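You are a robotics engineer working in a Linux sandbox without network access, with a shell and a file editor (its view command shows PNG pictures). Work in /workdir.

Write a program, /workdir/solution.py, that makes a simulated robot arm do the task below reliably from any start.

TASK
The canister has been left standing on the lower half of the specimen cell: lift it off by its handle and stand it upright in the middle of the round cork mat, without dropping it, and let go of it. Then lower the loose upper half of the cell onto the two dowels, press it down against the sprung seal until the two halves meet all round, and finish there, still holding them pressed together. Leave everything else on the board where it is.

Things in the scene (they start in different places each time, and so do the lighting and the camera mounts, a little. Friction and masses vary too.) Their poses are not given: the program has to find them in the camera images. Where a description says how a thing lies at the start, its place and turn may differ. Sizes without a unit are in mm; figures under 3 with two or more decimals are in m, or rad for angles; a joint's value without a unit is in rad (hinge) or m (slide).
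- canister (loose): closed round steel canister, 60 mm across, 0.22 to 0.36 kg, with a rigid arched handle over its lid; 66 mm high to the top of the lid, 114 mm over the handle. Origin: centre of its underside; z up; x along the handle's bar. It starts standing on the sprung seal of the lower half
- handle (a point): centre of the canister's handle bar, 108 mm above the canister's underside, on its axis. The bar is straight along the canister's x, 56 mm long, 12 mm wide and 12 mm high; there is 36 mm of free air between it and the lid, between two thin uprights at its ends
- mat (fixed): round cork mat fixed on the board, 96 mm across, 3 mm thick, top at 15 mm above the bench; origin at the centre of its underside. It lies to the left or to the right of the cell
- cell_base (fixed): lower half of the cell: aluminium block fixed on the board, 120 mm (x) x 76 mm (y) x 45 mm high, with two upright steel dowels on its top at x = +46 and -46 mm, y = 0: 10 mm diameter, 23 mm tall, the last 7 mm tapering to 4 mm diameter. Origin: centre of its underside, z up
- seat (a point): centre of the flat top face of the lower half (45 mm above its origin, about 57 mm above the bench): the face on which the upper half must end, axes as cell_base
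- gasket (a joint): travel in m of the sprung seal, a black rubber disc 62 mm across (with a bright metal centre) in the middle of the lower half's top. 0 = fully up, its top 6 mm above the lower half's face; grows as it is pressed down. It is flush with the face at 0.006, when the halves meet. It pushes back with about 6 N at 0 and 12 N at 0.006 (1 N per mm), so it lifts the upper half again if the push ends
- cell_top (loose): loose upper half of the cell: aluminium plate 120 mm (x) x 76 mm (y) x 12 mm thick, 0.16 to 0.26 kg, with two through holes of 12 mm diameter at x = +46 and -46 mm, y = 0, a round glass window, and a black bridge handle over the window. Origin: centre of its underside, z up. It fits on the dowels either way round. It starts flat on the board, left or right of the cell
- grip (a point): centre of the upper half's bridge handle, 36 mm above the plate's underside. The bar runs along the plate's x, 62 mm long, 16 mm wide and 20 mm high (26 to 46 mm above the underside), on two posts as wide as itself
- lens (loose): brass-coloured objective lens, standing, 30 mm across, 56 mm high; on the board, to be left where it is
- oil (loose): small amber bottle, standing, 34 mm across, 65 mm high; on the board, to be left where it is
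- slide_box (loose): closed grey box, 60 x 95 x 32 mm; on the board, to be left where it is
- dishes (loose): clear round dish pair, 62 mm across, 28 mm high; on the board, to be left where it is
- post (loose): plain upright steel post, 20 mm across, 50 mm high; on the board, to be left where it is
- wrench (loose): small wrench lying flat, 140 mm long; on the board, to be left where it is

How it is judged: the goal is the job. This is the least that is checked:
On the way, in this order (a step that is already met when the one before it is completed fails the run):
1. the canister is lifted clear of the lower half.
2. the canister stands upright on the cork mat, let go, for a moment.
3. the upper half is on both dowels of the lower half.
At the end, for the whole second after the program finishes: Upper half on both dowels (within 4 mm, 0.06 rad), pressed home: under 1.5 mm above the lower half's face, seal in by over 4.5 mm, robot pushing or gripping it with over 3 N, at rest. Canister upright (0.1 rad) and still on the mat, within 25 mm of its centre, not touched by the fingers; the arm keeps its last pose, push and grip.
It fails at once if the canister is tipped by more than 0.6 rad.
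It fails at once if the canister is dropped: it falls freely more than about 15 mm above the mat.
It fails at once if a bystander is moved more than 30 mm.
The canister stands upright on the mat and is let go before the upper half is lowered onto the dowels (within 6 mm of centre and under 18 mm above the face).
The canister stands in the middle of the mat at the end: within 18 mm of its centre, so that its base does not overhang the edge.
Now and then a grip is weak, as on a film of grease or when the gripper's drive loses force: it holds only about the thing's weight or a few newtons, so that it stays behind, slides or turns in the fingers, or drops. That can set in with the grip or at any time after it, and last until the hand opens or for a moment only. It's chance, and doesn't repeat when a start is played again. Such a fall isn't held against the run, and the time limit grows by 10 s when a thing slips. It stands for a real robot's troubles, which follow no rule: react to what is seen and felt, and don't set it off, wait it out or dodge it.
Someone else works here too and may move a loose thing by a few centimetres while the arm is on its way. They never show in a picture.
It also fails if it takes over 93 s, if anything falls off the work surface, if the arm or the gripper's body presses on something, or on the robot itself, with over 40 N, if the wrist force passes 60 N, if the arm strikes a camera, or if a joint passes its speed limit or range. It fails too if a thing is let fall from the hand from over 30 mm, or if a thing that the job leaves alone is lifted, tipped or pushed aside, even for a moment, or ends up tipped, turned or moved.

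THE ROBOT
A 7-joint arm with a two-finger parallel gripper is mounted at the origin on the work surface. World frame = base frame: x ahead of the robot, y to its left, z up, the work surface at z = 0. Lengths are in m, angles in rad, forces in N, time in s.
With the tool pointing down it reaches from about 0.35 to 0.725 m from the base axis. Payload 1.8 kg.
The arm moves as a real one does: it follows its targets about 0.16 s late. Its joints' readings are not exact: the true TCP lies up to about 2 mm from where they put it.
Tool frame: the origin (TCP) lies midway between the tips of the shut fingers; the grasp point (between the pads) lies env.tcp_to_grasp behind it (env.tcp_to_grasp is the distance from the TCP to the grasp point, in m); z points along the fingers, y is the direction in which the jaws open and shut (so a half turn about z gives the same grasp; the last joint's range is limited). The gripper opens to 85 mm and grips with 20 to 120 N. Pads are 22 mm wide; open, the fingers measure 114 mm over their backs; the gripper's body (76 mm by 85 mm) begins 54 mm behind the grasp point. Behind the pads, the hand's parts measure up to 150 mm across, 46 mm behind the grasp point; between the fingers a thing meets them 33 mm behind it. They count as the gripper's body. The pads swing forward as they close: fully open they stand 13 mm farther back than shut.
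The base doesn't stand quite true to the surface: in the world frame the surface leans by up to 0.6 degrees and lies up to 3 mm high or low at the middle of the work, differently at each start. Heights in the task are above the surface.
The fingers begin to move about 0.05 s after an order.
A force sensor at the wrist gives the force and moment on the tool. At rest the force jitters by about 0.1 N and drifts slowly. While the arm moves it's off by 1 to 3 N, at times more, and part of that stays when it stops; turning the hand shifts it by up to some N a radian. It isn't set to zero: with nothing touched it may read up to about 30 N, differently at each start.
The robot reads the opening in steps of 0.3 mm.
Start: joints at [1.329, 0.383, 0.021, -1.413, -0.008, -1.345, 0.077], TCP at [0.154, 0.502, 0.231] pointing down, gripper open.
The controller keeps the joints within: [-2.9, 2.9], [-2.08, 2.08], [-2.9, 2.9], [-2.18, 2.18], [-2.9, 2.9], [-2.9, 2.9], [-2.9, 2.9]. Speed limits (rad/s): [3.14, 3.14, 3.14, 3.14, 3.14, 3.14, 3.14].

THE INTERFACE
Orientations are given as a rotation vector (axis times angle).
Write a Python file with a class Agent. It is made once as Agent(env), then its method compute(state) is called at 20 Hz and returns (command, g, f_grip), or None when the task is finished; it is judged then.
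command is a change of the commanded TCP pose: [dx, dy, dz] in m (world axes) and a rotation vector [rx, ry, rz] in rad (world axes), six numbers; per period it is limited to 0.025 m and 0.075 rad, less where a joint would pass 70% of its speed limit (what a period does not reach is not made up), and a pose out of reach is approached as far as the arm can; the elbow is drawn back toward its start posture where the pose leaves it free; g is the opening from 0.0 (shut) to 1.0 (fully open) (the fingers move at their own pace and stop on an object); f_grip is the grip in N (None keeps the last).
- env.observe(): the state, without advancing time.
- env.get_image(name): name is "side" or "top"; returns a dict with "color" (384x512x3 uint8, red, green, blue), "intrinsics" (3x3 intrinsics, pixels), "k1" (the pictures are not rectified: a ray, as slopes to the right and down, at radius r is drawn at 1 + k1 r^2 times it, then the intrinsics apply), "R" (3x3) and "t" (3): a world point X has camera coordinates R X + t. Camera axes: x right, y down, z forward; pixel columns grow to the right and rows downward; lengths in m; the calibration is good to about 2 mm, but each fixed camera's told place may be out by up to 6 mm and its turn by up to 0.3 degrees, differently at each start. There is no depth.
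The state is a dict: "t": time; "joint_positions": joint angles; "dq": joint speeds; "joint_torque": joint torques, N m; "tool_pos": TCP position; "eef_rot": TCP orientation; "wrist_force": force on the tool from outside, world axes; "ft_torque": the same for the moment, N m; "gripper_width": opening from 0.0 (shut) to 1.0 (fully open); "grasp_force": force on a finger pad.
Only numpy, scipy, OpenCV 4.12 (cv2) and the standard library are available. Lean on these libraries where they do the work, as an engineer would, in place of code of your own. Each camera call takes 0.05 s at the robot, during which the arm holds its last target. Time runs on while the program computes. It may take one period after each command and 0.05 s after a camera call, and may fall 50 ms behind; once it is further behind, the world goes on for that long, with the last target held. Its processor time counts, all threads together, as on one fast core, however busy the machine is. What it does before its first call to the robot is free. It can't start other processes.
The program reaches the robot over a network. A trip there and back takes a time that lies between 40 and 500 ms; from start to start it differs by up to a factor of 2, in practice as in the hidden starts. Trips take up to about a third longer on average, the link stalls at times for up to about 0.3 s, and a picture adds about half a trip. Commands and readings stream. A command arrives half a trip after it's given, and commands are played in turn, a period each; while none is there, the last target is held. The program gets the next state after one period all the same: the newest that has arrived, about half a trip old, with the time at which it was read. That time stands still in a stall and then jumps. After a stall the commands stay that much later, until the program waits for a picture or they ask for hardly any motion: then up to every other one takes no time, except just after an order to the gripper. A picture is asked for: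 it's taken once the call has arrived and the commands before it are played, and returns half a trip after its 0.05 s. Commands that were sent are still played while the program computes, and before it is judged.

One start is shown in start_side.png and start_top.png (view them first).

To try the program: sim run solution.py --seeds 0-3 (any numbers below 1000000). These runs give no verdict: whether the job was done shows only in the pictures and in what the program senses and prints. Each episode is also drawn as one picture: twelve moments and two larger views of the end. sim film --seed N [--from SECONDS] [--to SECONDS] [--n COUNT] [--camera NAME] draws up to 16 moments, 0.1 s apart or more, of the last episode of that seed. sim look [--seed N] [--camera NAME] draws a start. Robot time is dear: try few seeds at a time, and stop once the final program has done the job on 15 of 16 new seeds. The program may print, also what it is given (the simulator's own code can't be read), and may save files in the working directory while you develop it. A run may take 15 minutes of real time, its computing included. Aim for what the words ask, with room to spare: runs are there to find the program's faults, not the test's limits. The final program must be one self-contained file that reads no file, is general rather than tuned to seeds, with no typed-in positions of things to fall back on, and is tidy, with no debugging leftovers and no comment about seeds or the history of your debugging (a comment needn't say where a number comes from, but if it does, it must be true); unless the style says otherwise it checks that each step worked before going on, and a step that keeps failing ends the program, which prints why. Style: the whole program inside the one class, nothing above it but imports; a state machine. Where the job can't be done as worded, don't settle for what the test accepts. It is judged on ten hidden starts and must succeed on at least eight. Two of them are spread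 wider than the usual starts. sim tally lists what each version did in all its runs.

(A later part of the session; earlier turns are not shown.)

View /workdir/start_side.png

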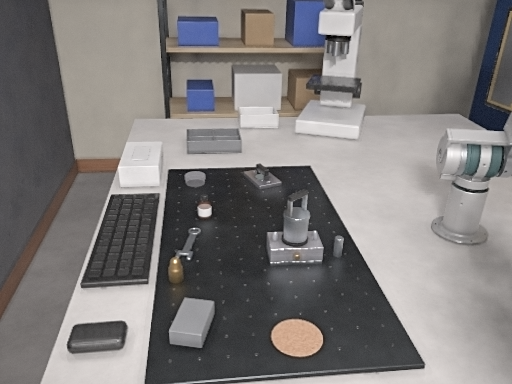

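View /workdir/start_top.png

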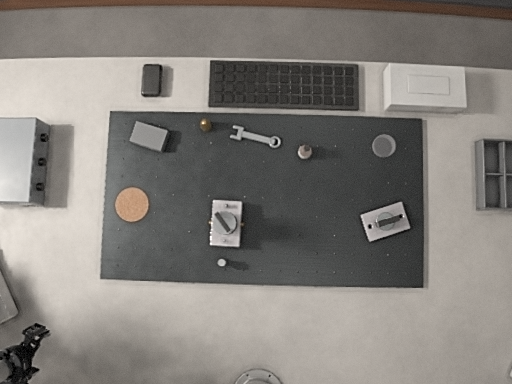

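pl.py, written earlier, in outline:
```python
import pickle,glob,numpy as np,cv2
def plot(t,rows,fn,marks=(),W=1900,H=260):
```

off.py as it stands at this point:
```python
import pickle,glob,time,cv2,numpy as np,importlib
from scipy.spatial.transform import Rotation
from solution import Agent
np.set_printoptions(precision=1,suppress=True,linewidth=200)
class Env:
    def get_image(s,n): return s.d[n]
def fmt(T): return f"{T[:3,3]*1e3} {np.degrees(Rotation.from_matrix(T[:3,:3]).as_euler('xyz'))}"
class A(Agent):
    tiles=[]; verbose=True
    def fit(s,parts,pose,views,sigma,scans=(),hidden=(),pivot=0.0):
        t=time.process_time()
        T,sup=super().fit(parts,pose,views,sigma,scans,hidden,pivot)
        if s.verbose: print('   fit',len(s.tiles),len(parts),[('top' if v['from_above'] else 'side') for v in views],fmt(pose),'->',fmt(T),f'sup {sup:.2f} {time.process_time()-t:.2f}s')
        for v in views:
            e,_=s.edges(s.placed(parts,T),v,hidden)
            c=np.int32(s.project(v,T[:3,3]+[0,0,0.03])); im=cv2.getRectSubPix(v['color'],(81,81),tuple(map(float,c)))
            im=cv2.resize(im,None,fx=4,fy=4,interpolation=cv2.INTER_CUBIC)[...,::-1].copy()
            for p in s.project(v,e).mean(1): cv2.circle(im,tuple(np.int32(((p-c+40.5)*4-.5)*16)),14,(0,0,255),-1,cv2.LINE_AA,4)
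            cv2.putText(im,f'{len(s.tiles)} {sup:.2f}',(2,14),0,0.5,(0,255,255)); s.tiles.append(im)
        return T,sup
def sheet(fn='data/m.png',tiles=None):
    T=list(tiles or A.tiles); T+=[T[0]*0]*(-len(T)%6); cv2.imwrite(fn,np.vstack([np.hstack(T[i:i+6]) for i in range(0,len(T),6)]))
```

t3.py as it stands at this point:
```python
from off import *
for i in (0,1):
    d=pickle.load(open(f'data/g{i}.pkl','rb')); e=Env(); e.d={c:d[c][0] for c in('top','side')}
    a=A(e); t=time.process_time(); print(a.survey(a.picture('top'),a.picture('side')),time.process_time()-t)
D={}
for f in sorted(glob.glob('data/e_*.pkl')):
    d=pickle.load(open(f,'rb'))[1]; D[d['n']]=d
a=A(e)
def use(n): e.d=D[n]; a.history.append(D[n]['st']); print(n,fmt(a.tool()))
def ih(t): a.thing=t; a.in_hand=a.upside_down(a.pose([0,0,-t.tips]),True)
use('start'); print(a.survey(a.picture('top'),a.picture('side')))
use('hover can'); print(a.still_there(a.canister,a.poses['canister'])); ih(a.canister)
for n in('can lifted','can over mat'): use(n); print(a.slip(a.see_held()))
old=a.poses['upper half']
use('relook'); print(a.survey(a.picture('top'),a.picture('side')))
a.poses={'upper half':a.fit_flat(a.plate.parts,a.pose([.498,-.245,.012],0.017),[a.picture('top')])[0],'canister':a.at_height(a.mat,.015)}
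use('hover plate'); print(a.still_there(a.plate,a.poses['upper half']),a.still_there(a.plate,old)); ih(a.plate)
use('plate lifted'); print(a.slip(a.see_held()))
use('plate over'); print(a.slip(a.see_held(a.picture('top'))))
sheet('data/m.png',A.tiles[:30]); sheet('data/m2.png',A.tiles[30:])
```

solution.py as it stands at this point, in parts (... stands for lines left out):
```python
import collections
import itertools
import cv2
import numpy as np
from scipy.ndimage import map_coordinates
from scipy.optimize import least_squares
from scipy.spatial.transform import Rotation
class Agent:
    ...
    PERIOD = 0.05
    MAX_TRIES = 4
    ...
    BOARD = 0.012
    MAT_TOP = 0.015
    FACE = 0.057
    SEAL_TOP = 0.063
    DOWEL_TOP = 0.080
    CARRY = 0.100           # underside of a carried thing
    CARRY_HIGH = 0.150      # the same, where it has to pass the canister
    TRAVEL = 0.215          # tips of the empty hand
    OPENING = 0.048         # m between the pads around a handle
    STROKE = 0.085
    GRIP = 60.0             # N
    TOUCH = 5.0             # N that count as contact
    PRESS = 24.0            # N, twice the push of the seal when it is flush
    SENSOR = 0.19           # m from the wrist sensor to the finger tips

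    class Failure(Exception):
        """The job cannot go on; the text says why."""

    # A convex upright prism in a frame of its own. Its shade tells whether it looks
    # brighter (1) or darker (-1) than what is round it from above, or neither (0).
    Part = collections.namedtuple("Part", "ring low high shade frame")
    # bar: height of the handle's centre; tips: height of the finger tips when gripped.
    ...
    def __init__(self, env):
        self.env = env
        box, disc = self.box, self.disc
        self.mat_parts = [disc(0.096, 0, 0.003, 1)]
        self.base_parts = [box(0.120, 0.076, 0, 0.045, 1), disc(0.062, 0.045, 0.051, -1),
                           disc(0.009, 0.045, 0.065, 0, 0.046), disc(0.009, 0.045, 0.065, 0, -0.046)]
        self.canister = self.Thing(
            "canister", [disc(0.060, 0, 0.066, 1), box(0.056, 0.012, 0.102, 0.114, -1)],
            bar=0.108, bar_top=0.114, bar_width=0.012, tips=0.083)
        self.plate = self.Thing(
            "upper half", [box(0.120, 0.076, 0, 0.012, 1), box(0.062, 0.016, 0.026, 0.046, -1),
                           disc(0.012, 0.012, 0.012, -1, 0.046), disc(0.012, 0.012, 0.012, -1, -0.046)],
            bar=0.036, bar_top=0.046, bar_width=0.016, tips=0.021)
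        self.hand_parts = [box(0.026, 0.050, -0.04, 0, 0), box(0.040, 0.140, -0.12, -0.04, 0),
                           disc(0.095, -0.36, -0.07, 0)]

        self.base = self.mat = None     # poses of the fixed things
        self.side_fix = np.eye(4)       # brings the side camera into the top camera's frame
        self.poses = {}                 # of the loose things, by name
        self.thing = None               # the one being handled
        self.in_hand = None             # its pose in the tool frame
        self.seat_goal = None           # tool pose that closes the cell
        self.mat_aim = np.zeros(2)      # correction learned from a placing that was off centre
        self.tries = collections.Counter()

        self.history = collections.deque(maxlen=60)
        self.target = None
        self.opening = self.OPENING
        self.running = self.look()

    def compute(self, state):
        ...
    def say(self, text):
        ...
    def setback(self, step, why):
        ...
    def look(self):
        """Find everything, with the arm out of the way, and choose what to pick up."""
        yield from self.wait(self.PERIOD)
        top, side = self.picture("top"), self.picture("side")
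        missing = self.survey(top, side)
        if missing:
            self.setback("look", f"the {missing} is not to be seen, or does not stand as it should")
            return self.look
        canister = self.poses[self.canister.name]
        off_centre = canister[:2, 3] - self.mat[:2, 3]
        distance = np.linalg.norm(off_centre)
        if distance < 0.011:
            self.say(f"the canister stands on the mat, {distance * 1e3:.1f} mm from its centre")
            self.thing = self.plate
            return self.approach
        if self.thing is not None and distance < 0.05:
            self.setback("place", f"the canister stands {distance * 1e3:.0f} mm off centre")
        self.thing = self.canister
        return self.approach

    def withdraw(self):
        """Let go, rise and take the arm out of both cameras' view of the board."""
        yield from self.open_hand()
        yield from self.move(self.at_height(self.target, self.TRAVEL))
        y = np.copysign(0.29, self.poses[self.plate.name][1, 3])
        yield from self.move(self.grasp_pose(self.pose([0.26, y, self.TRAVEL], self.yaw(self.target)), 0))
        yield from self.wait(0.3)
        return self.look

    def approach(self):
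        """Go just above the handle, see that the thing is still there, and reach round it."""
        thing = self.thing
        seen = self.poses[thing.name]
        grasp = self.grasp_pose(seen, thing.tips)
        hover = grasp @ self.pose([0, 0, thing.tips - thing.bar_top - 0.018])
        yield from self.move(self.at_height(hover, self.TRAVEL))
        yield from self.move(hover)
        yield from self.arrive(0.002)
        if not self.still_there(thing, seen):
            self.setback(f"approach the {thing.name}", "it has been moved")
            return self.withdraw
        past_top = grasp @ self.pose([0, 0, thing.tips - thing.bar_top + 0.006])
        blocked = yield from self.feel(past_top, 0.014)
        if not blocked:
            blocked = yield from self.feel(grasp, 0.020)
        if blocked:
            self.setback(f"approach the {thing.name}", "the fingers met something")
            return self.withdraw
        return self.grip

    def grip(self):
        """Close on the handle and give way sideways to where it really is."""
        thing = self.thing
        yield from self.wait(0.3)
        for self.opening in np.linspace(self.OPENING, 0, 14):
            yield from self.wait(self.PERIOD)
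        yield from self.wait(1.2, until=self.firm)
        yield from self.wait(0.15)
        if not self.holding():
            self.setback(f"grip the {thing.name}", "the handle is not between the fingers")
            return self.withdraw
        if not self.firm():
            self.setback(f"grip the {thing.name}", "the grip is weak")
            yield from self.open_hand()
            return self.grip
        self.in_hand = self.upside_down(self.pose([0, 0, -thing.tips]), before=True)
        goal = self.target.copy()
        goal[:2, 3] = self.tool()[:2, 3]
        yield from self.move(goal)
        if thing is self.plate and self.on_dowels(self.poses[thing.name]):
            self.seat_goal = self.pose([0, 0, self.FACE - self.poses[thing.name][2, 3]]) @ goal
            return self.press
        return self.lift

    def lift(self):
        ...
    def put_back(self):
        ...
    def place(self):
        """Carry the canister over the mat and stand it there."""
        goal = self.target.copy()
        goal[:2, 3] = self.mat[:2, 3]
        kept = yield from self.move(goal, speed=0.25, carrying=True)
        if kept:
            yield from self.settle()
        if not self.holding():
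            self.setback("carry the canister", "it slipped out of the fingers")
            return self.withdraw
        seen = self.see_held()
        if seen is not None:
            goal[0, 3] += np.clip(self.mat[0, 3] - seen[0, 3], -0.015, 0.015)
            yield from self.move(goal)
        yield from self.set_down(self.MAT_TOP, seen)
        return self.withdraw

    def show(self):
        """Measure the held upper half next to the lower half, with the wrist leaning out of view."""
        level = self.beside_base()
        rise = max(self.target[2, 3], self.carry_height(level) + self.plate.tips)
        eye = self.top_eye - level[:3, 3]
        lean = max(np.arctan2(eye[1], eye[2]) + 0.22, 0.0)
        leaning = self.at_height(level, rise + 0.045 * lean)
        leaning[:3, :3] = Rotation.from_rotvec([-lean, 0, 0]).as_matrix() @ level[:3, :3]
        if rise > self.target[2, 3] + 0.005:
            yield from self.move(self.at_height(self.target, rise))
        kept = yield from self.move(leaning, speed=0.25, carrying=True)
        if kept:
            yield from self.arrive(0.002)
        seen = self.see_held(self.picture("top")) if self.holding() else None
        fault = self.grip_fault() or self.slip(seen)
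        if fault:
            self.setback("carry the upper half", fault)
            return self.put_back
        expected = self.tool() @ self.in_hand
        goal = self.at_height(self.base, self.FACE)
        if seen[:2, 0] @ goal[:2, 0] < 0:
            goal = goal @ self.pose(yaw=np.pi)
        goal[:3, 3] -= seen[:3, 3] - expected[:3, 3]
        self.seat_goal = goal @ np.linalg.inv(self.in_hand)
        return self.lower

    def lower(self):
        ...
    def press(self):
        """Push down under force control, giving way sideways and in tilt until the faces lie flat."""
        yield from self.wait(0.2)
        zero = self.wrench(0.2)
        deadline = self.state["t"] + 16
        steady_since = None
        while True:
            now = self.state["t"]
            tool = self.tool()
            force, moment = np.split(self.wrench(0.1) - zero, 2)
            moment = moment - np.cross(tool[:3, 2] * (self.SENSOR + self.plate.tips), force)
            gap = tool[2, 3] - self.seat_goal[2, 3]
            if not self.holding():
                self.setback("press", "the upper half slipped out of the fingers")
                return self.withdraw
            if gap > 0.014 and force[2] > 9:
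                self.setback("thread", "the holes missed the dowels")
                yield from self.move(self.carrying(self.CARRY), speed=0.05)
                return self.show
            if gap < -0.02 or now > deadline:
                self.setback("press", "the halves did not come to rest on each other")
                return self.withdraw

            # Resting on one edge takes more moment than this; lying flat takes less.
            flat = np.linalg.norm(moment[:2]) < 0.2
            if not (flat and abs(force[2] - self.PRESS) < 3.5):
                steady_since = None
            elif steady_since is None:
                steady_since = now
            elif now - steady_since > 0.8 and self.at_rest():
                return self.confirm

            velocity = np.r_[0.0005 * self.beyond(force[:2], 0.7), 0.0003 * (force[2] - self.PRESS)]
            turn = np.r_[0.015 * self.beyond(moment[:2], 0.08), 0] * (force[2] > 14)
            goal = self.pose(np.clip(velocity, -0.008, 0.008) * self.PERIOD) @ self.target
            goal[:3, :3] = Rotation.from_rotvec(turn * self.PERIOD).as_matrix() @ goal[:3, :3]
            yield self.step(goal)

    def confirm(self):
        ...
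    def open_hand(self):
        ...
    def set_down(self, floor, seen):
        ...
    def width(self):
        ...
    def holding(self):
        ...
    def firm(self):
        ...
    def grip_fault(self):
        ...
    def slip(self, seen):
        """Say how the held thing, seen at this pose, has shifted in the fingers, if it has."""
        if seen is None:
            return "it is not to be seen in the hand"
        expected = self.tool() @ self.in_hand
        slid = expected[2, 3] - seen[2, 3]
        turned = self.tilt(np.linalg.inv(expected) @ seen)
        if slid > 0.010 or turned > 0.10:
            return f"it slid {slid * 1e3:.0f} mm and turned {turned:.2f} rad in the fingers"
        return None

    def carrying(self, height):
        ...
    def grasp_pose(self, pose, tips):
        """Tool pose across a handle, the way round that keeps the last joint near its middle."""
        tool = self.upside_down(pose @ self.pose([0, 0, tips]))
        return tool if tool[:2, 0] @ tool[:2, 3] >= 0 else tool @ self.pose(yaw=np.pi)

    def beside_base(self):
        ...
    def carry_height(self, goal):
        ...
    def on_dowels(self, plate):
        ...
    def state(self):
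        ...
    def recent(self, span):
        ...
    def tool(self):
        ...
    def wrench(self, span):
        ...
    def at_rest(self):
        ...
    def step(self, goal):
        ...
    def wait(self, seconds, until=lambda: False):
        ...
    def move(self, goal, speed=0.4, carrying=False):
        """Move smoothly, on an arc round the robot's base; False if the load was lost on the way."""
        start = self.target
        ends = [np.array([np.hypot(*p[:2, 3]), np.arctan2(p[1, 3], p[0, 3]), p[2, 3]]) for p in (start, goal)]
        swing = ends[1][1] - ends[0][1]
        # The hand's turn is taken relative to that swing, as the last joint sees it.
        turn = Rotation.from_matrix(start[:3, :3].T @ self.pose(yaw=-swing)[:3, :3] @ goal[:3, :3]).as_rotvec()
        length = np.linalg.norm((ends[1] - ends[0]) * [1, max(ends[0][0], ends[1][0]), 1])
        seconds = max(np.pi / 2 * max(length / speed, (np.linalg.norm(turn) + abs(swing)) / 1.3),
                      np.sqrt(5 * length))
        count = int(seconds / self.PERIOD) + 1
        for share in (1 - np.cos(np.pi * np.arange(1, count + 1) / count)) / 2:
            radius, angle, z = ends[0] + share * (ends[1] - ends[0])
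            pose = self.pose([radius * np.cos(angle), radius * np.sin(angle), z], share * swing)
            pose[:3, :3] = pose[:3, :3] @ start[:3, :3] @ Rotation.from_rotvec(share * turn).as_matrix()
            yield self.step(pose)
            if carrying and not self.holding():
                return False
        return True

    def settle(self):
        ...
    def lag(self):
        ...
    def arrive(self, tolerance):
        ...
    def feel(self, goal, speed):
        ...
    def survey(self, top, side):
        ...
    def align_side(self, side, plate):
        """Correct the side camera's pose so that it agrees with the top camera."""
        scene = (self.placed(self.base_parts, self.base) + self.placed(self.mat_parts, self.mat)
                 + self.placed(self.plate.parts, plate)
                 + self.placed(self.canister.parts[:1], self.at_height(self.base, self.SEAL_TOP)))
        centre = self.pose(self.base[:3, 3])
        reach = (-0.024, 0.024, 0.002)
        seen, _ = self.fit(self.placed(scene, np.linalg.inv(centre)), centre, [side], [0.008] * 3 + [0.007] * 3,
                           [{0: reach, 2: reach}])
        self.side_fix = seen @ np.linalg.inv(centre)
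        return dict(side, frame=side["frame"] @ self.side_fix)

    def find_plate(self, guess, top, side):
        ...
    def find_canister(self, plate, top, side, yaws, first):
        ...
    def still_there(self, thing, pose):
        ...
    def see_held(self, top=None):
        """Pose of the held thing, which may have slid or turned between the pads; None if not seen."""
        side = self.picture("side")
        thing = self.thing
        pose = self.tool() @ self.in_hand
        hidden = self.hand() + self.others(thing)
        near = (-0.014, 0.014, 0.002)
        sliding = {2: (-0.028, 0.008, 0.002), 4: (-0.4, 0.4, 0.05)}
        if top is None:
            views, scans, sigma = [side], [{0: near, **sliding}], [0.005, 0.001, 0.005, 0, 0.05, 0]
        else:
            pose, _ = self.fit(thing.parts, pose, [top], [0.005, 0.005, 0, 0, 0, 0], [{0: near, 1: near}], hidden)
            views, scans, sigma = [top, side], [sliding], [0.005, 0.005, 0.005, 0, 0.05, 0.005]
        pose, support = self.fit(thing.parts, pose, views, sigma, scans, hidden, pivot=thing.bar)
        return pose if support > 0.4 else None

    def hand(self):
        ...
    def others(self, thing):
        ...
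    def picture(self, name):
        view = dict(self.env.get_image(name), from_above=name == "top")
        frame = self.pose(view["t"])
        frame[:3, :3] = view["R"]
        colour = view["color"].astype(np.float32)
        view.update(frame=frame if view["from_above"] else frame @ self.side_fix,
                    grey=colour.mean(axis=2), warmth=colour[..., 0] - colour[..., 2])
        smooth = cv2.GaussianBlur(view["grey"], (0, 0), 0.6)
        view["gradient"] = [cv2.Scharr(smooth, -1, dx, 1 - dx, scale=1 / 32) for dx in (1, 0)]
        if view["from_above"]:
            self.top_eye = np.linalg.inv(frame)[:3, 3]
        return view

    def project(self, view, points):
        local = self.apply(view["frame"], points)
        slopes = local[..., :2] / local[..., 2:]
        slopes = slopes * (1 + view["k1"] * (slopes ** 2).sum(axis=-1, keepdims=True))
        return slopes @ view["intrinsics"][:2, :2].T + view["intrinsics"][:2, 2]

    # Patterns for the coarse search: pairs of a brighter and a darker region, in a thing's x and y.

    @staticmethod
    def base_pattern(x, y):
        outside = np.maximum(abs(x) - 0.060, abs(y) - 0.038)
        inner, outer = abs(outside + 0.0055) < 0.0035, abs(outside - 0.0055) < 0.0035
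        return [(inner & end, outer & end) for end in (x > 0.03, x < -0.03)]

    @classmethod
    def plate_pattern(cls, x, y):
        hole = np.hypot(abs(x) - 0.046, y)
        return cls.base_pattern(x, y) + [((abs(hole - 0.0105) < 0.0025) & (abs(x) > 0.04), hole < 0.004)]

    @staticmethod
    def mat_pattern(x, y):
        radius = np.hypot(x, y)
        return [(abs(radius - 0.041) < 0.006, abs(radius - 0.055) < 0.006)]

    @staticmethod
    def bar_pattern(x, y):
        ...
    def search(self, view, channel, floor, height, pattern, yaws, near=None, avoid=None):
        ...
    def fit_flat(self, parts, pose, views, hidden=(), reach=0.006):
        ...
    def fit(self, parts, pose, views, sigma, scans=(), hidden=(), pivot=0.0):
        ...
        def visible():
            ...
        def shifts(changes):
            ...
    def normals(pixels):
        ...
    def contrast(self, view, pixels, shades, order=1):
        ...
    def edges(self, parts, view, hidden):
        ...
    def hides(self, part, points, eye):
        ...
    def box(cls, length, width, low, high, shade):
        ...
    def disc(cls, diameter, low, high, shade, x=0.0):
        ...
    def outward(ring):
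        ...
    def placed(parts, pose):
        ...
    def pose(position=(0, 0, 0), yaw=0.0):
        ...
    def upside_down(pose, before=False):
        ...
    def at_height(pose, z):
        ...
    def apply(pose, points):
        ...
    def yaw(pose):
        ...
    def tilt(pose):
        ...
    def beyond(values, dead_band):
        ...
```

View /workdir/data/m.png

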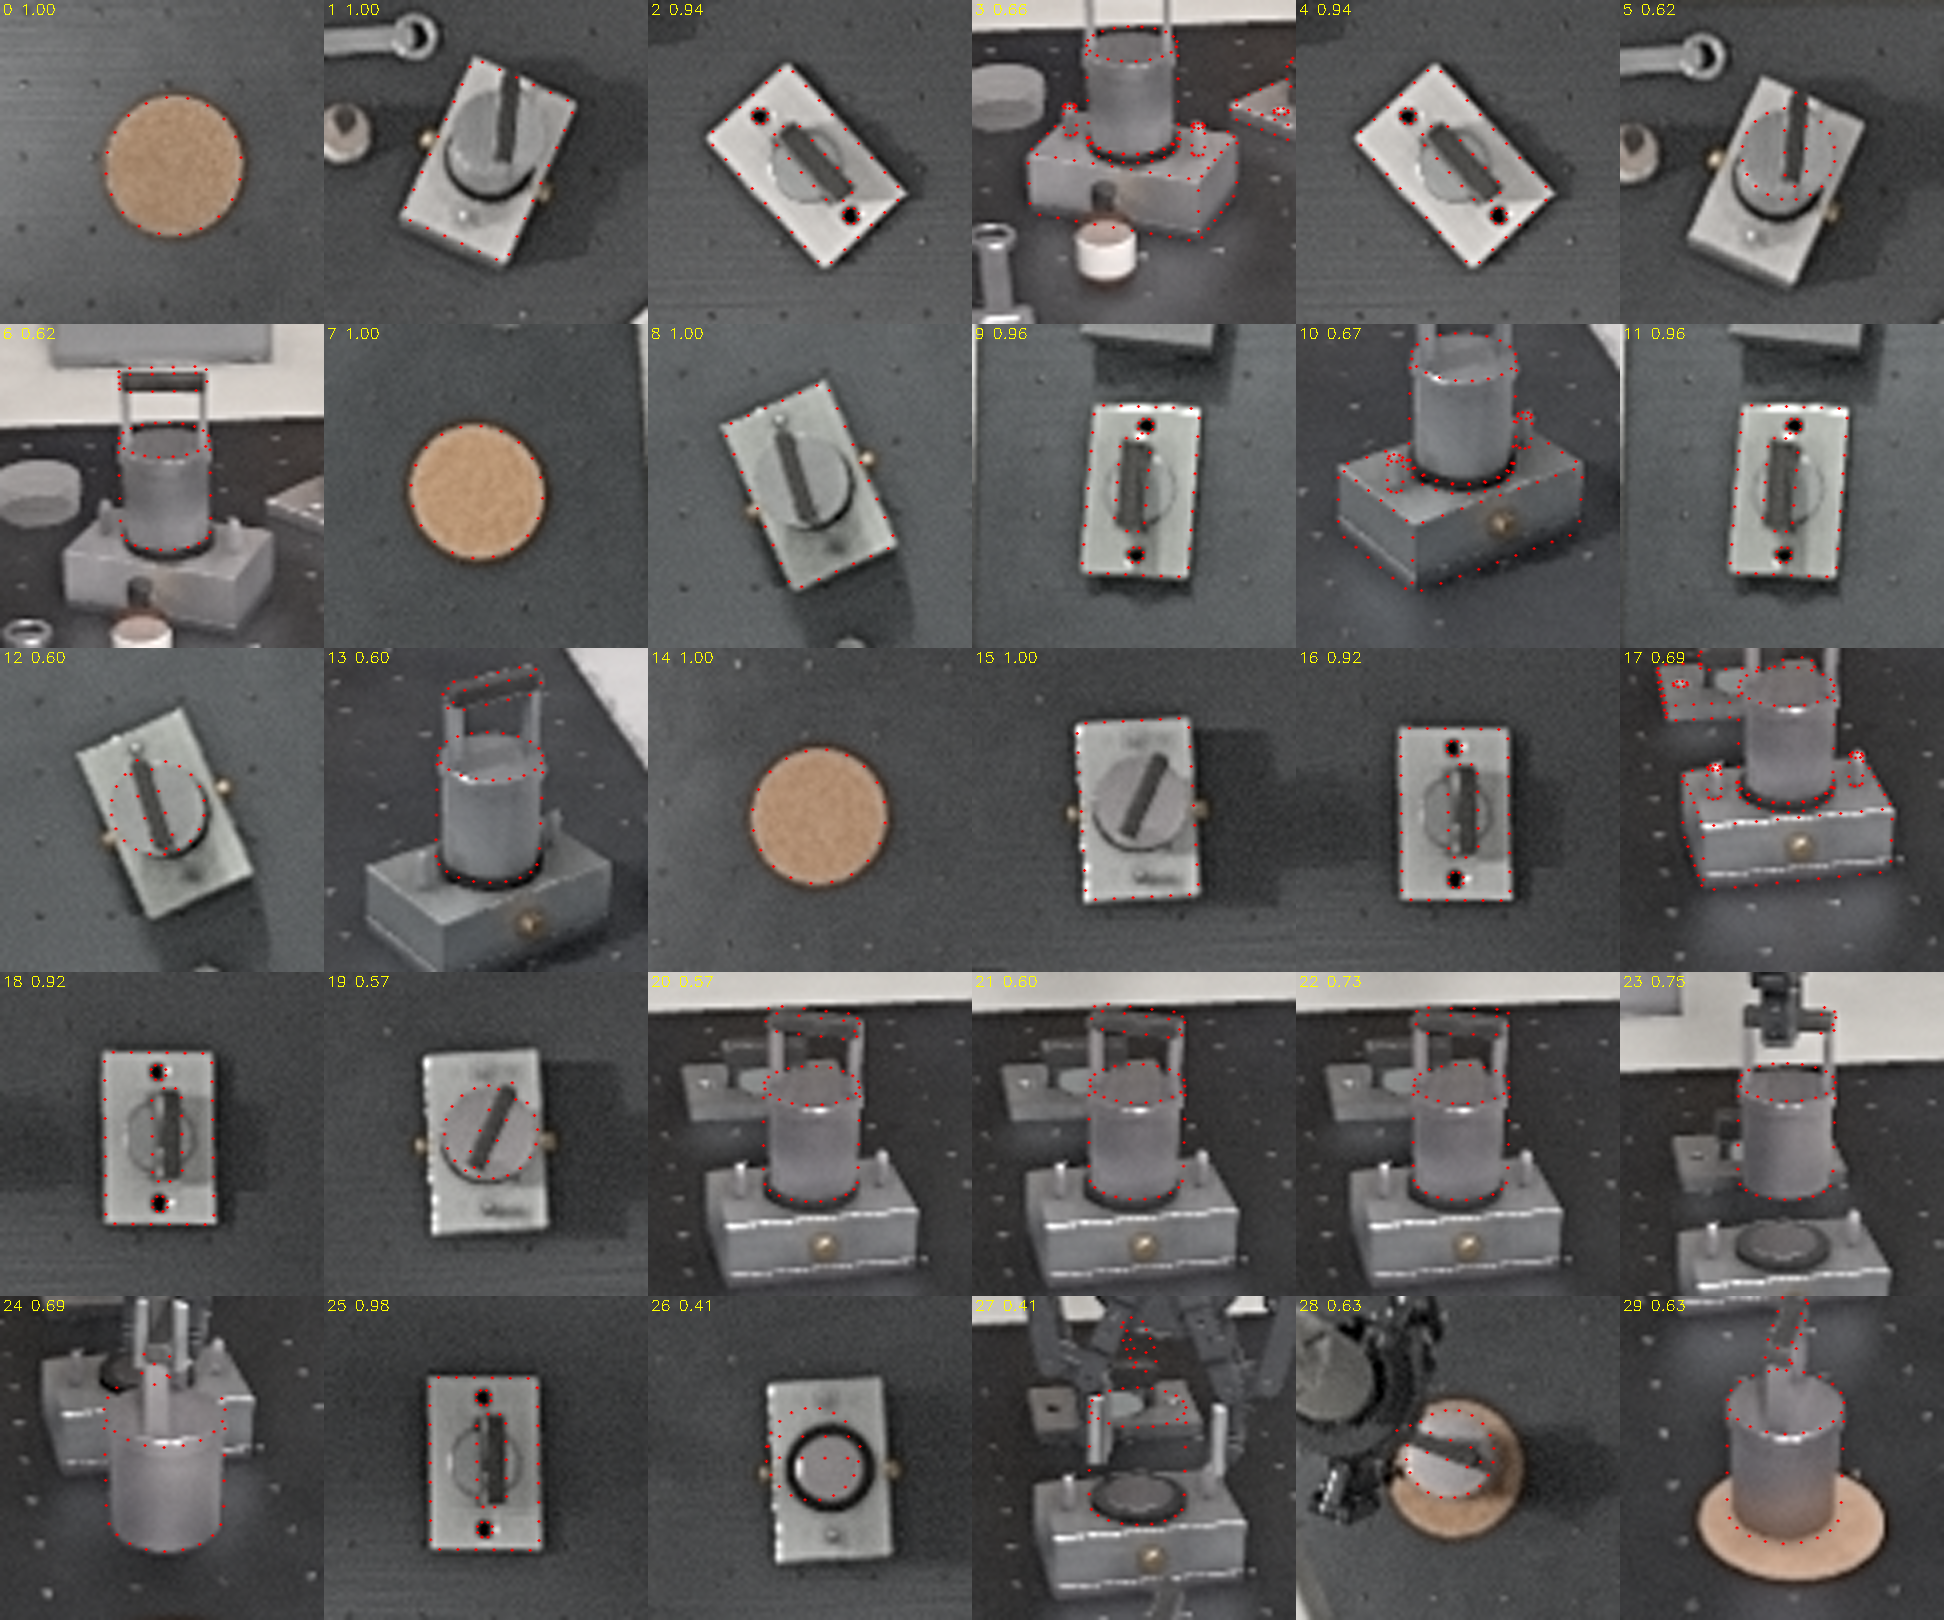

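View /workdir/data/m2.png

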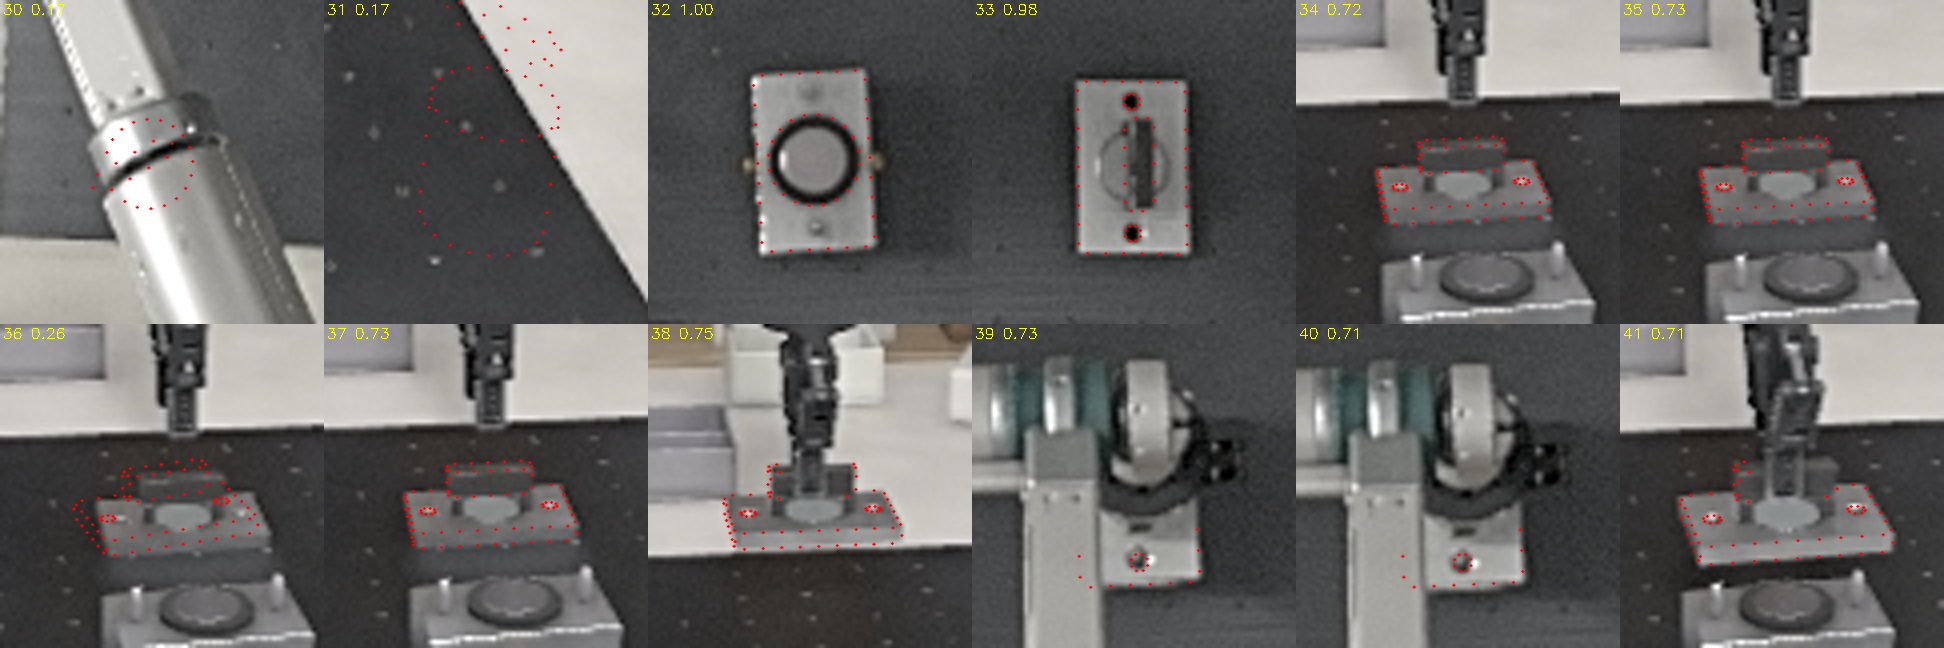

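```bash
cd /workdir; python3 - <<'E'
s=open('solution.py').read()
def rep(a,b,n=1):
    global s
    assert s.count(a)==n,(a,s.count(a)); s=s.replace(a,b)
rep('''"canister", [disc(0.060, 0, 0.066, 1), box(0.056, 0.012, 0.102, 0.114, -1)],''','''"canister", [disc(0.056, 0, 0.058, 0), disc(0.060, 0.058, 0.066, 1),
                         box(0.056, 0.012, 0.102, 0.114, -1)],''')
rep("self.canister.parts[:1]","self.canister.parts[:2]")
rep("        self.mat_aim = np.zeros(2)      # correction learned from a placing that was off centre\n","")
rep('''        off_centre = canister[:2, 3] - self.mat[:2, 3]
        distance = np.linalg.norm(off_centre)
        if distance < 0.011:''','''        distance = np.linalg.norm((canister - self.mat)[:2, 3])
        if distance < 0.013:''')
rep("self.pose([0.26, y, self.TRAVEL], self.yaw(self.target)), 0))","self.pose([0.26, y, self.TRAVEL], np.arctan2(y, 0.26)), 0))")
rep("self.move(self.grasp_pose(self.pose([0.26, y, self.TRAVEL], np.arctan2(y, 0.26)), 0))","self.move(self.pose([0.26, y, self.TRAVEL], np.arctan2(y, 0.26)) @ self.FLIP)")
rep("thing.bar_top - 0.018","thing.bar_top - 0.015")
rep("self.feel(past_top, 0.014)","self.feel(past_top, 0.012)")
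rep("self.upside_down(self.pose([0, 0, -thing.tips]), before=True)","self.FLIP @ self.pose([0, 0, -thing.tips])")
rep("self.upside_down(pose @ self.pose([0, 0, tips]))","pose @ self.pose([0, 0, tips]) @ self.FLIP")
a=s.index("    @staticmethod\n    def upside_down"); b=s.index("    @staticmethod\n    def at_height"); s=s[:a]+s[b:]
rep("    class Failure","    FLIP = np.diag([1.0, -1.0, -1.0, 1.0])      # from z up to a tool pointing down\n\n    class Failure")
a=s.index("        seen = self.see_held()\n        if seen is not None:\n            goal[0, 3]"); b=s.index("    def show")
s=s[:a]+'''        yield from self.set_down(self.MAT_TOP, self.see_held())
        if self.holding():
            standing, support = self.fit_flat(self.canister.parts, self.at_height(self.tool() @ self.in_hand, self.MAT_TOP),
                                              [self.picture("side")], self.hand(), reach=0.016)
            shift = (self.mat - standing)[:2, 3]
            if support > 0.5 and np.linalg.norm(shift) > 0.007 and self.firm():
                yield from self.move(self.pose([0, 0, 0.005]) @ self.target)
                yield from self.move(self.pose([*shift, 0]) @ self.target)
                yield from self.wait(0.5)
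                yield from self.feel(self.carrying(self.MAT_TOP - 0.028), 0.008)
        return self.withdraw

'''+s[b:]
rep("if slid > 0.010 or turned > 0.10:","if slid > 0.009 or turned > 0.07:")
rep("        sliding = {2: (-0.028, 0.008, 0.002), 4: (-0.4, 0.4, 0.05)}\n","""        sliding = {2: (-0.028, 0.008, 0.002)}
        if thing is self.plate:         # the canister's own weight keeps it hanging upright
            sliding[4] = (-0.42, 0.42, 0.06)
""")
rep("[0.005, 0.001, 0.005, 0, 0.05, 0]","[0.005, 0.001, 0.005, 0, 0.01, 0]")
a=s.index("        start = self.target\n        ends = [np.array"); b=s.index("            if carrying and not")
s=s[:a]+'''        start, end = self.to_polar(self.target), self.to_polar(goal)
        change = end - start
        length = np.linalg.norm(change[:3] * [1, max(start[0], end[0]), 1])
        turn = abs(change[1]) + np.linalg.norm(change[3:])
        seconds = max(np.pi / 2 * max(length / speed, turn / 1.3), np.sqrt(5 * length))
        count = int(seconds / self.PERIOD) + 1
        for share in (1 - np.cos(np.pi * np.arange(1, count + 1) / count)) / 2:
            yield self.step(self.from_polar(start + share * change))
'''+s[b:]
rep('''    @staticmethod
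    def at_height''','''    def to_polar(self, tool):
        """Radius, bearing, height, the hand's turn from that bearing, and its lean (x, y)."""
        x, y, z = tool[:3, 3]
        lean = Rotation.align_vectors(tool[:3, 2], [0, 0, -1])[0]
        bearing = np.arctan2(y, x)
        upright = Rotation.from_euler("z", -bearing).as_matrix() @ lean.as_matrix().T @ tool[:3, :3]
        return np.r_[np.hypot(x, y), bearing, z, np.arctan2(upright[1, 0], upright[0, 0]), lean.as_rotvec()[:2]]

    def from_polar(self, polar):
        radius, bearing, z, turn = polar[:4]
        tool = self.pose([radius * np.cos(bearing), radius * np.sin(bearing), z], bearing + turn) @ self.FLIP
        return self.turned(tool, [*polar[4:], 0])

    @staticmethod
    def turned(pose, rotvec):
        """The pose turned about world axes through its own origin."""
        pose = pose.copy()
        pose[:3, :3] = Rotation.from_rotvec(rotvec).as_matrix() @ pose[:3, :3]
        return pose

    @staticmethod
    def at_height''')
rep('''        leaning = self.at_height(level, rise + 0.045 * lean)
        leaning[:3, :3] = Rotation.from_rotvec([-lean, 0, 0]).as_matrix() @ level[:3, :3]
''','''        leaning = self.turned(self.at_height(level, rise + 0.045 * lean), [-lean, 0, 0])
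''')
rep('''            goal[:3, :3] = Rotation.from_rotvec(turn * self.PERIOD).as_matrix() @ goal[:3, :3]
            yield self.step(goal)''','''            yield self.step(self.turned(goal, turn * self.PERIOD))''')
a=s.index("    @staticmethod\n    def yaw"); b=s.index("    @staticmethod\n    def tilt"); s=s[:a]+s[b:]
open('solution.py','w').write(s)
E
cat > wrap.py <<'E'

import pickle, os, time
Base = Agent
class Agent(Base):
    def __init__(s, env):
        super().__init__(env); s.log=[]; s.f=None
    def dump(s, x):
        pickle.dump(x, s.f); s.f.flush()
    def compute(s, st):
        if s.f is None:
            n='runs/%d.pkl'%(time.time_ns()//1000%10**10); s.f=open(n,'wb'); print('log',n)
        old=s.running.__name__
        r=super().compute(st)
        if s.running.__name__!=old: s.say('> '+s.running.__name__)
        s.dump(('s',(s.running.__name__,st,s.target[:3,3].copy(),s.opening)))
        if r is None and s.seat_goal is not None:
            print('END tool-goal', np.round((s.tool()-s.seat_goal)[:3,3]*1e3,1), 'rot',np.round(np.degrees(Rotation.from_matrix(s.tool()[:3,:3]@s.seat_goal[:3,:3].T).as_rotvec()),2), 'base',np.round(s.base[:2,3],3))
        return r
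    def picture(s,n):
        v=super().picture(n)
        s.dump(('p',n,s.running.__name__,s.state,{k:v[k] for k in('color','intrinsics','k1','R','t')})); return v
    def fit(s,parts,pose,views,sigma,scans=(),hidden=(),pivot=0.0):
        T,sup=super().fit(parts,pose,views,sigma,scans,hidden,pivot)
        s.dump(('f',s.running.__name__,s.state['t'],pose,T,sup,[(v['from_above'],s.project(v,s.edges(s.placed(parts,T),v,hidden)[0]).mean(1),s.project(v,T[:3,3]+[0,0,.03])) for v in views]))
        return T,sup
E
cat > show.py <<'E'
import sys,pickle,cv2,numpy as np
from pl import plotlog
from off import fmt,sheet
def load(fn):
    f=open(fn,'rb'); R=[]
    while True:
        try: R.append(pickle.load(f))
        except Exception: return R
def tiles(R,only=None,v=True):
    T=[];im={}
    for r in R:
        if r[0]=='p': im[r[1]=='top']=r[4]['color']
        if r[0]=='f' and (not only or r[1] in only):
            if v: print(len(T),r[1],f'{r[2]:.1f}',fmt(r[3]),'->',fmt(r[4]),f'{r[5]:.2f}')
            for top,P,c in r[6]:
                c=np.int32(c); t=cv2.resize(cv2.getRectSubPix(im[top],(81,81),tuple(map(float,c))),None,fx=4,fy=4,interpolation=cv2.INTER_CUBIC)[...,::-1].copy()
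                for p in P: cv2.circle(t,tuple(np.int32(((p-c+40.5)*4-.5)*16)),14,(0,0,255),-1,cv2.LINE_AA,4)
                cv2.putText(t,f'{len(T)} {r[1]} {r[2]:.0f}s {r[5]:.2f}',(2,14),0,0.5,(0,255,255)); T.append(t)
    return T
if __name__=='__main__':
    only=sys.argv[1].split(',') if sys.argv[1]!='all' else None; T=[]
    for fn in sys.argv[2:]:
        R=load(fn); print(fn); T+=tiles(R,only)
    plotlog([r[1] for r in R if r[0]=='s']); sheet('data/m.png',T)
E
mkdir -p runs; cat > go.sh <<'E'
cat solution.py wrap.py > dev.py; sim run dev.py --seeds $1 | tee -a runs/out.txt
E
sed -i 's/a.upside_down(a.pose(\[0,0,-t.tips\]),True)/a.FLIP@a.pose([0,0,-t.tips])/' t3.py; python3 t3.py | grep -A40 "hover can"; python3 -c "
from off import *
a=Agent(None);T=a.turned(a.pose([.5,.2,.1],2.5)@a.FLIP,[.3,-.1,0]);print(abs(a.from_polar(a.to_polar(T))-T).max())"; sh go.sh 0-1
```

```text
hover can [510.7 -24.5 234.9] [179.4  -0.4 -17.9]
   fit 21 3 ['side'] [510.3 -23.4  63. ] [  0.    0.  -21.7] -> [509.9 -24.7  63. ] [  0.    0.  -21.1] sup 0.68 0.02s
   fit 22 3 ['side'] [510.3 -23.4  63. ] [  0.    0.  -21.7] -> [509.9 -24.7  63. ] [  0.    0.  -21.1] sup 0.68 0.34s
True
can lifted [511.4 -24.5 195.4] [179.4  -0.5 -17.9]
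   fit 23 3 ['side'] [511.8 -25.6 112.4] [ -0.6  -0.5 -17.9] -> [511.2 -25.3 104.4] [ -0.6   0.2 -17.9] sup 0.76 0.02s
None
can over mat [536.6 235.6 194.9] [179.4  -0.5  72. ]
   fit 24 3 ['side'] [537.6 236.  111.9] [-0.6 -0.5 72. ] -> [541.4 232.6 107.8] [-0.6  1.3 72. ] sup 0.62 0.03s
None
relook [536.8 235.3 204.9] [179.4  -0.4  72. ]
   fit 25 4 ['top'] [ 499. -244.   12.] [0. 0. 0.] -> [ 497.9 -245.1   12. ] [0.  0.  0.6] sup 0.98 0.02s
   fit 26 3 ['top', 'side'] [520.6 -18.8  63. ] [  0.   0. -90.] -> [517.5  -9.9  63. ] [  0.    0.  -79.3] sup 0.36 0.21s
   fit 28 3 ['top', 'side'] [535.4 226.3  15. ] [ 0.  0. 75.] -> [535.2 227.6  15. ] [ 0.   0.  82.7] sup 0.59 0.23s
   fit 30 3 ['top', 'side'] [355. 320.  12.] [  0.    0.  -52.5] -> [359.9 307.3  12. ] [  0.    0.  -63.2] sup 0.12 0.23s
   fit 32 4 ['top'] [511.6 -21.8  12. ] [0.  0.  4.3] -> [511.5 -22.1  12. ] [0.  0.  4.3] sup 1.00 0.01s
None
   fit 33 4 ['top'] [ 498. -245.   12.] [0. 0. 1.] -> [ 497.9 -245.1   12. ] [0.  0.  0.6] sup 0.98 0.02s
hover plate [ 501.7 -245.5   94.7] [179.4  -0.4   1.1]
   fit 34 4 ['side'] [ 497.9 -245.1   12. ] [0.  0.  0.6] -> [ 497.9 -245.2   12. ] [0.  0.  0.9] sup 0.71 0.02s
   fit 35 4 ['side'] [ 497.9 -245.1   12. ] [0.  0.  0.6] -> [ 497.9 -245.2   12. ] [0.  0.  0.9] sup 0.71 0.49s
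   fit 36 4 ['side'] [ 510.4 -266.9   12. ] [0.  0.  0.6] -> [ 514.4 -273.3   12. ] [ 0.   0.  -2.5] sup 0.20 0.08s
   fit 37 4 ['side'] [ 510.4 -266.9   12. ] [0.  0.  0.6] -> [ 497.9 -245.3   12. ] [0. 0. 1.] sup 0.71 0.59s
True False
plate lifted [ 502.  -245.6  135.1] [179.4  -0.5   1.1]
   fit 38 4 ['side'] [ 502.2 -245.9  114.1] [-0.6 -0.5  1.1] -> [ 501.3 -245.9  111.2] [-0.6 -0.2  1.1] sup 0.77 0.48s
None
plate over [515.6 -21.6 134.8] [179.4  -0.4   4.1]
   fit 39 4 ['top'] [515.8 -21.8 113.8] [-0.6 -0.4  4.1] -> [509.3 -26.5 113.8] [-0.6 -0.4  4.1] sup 0.73 0.02s
   fit 40 4 ['top', 'side'] [509.3 -26.5 113.8] [-0.6 -0.4  4.1] -> [508.9 -27.7  95.1] [-0.6  3.4  4. ] sup 0.60 0.04s
it slid 19 mm and turned 0.07 rad in the fingers
5.551115123125783e-17
seed 0: ran (65.05 s, 2.98 s of it while the program computed)
  peaks (forces smoothed over 0.04 s; joint_speed as a share of its limit): {'wrist_N': 23.07, 'joint_speed': 0.42}
  printed:
    log runs/2136688613.pkl
      0.0 s  > approach
     12.7 s  > grip
     14.1 s  > lift
     15.8 s  > place
     24.8 s  > withdraw
     29.8 s  > look
     29.8 s  the canister stands on the mat, 4.0 mm from its centre
     29.8 s  > approach
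     39.9 s  > grip
     41.2 s  > lift
     43.3 s  > show
     47.1 s  > lower
     50.7 s  > press
     63.0 s  > confirm
     63.5 s  done: the cell is shut and held (seen -2.2 mm from the face)
    END tool-goal [-0.2 -0.4 -2.3] rot [0.32 0.2  0.07] base [ 0.645 -0.122]
seed 1: ran (62.16 s, 2.94 s of it while the program computed)
  peaks (forces smoothed over 0.04 s; joint_speed as a share of its limit): {'wrist_N': 28.77, 'joint_speed': 0.36}
  printed:
    log runs/2136696642.pkl
      0.0 s  > approach
     10.9 s  > grip
     12.5 s  > lift
     14.2 s  > place
     22.9 s  > withdraw
     28.5 s  > look
     28.5 s  the canister stands on the mat, 9.2 mm from its centre
     28.5 s  > approach
     38.3 s  > grip
     39.9 s  > lift
     42.2 s  > show
     45.9 s  > lower
     49.0 s  > press
     60.1 s  > confirm
     60.6 s  done: the cell is shut and held (seen +0.3 mm from the face)
    END tool-goal [ 0.3 -0.8  0. ] rot [ 0.14 -0.23  0.07] base [0.452 0.117]
seed 0 drawn, picture: /workdir/pics/film_6_0.png
seed 1 drawn, picture: /workdir/pics/film_6_1.png
2 run
```

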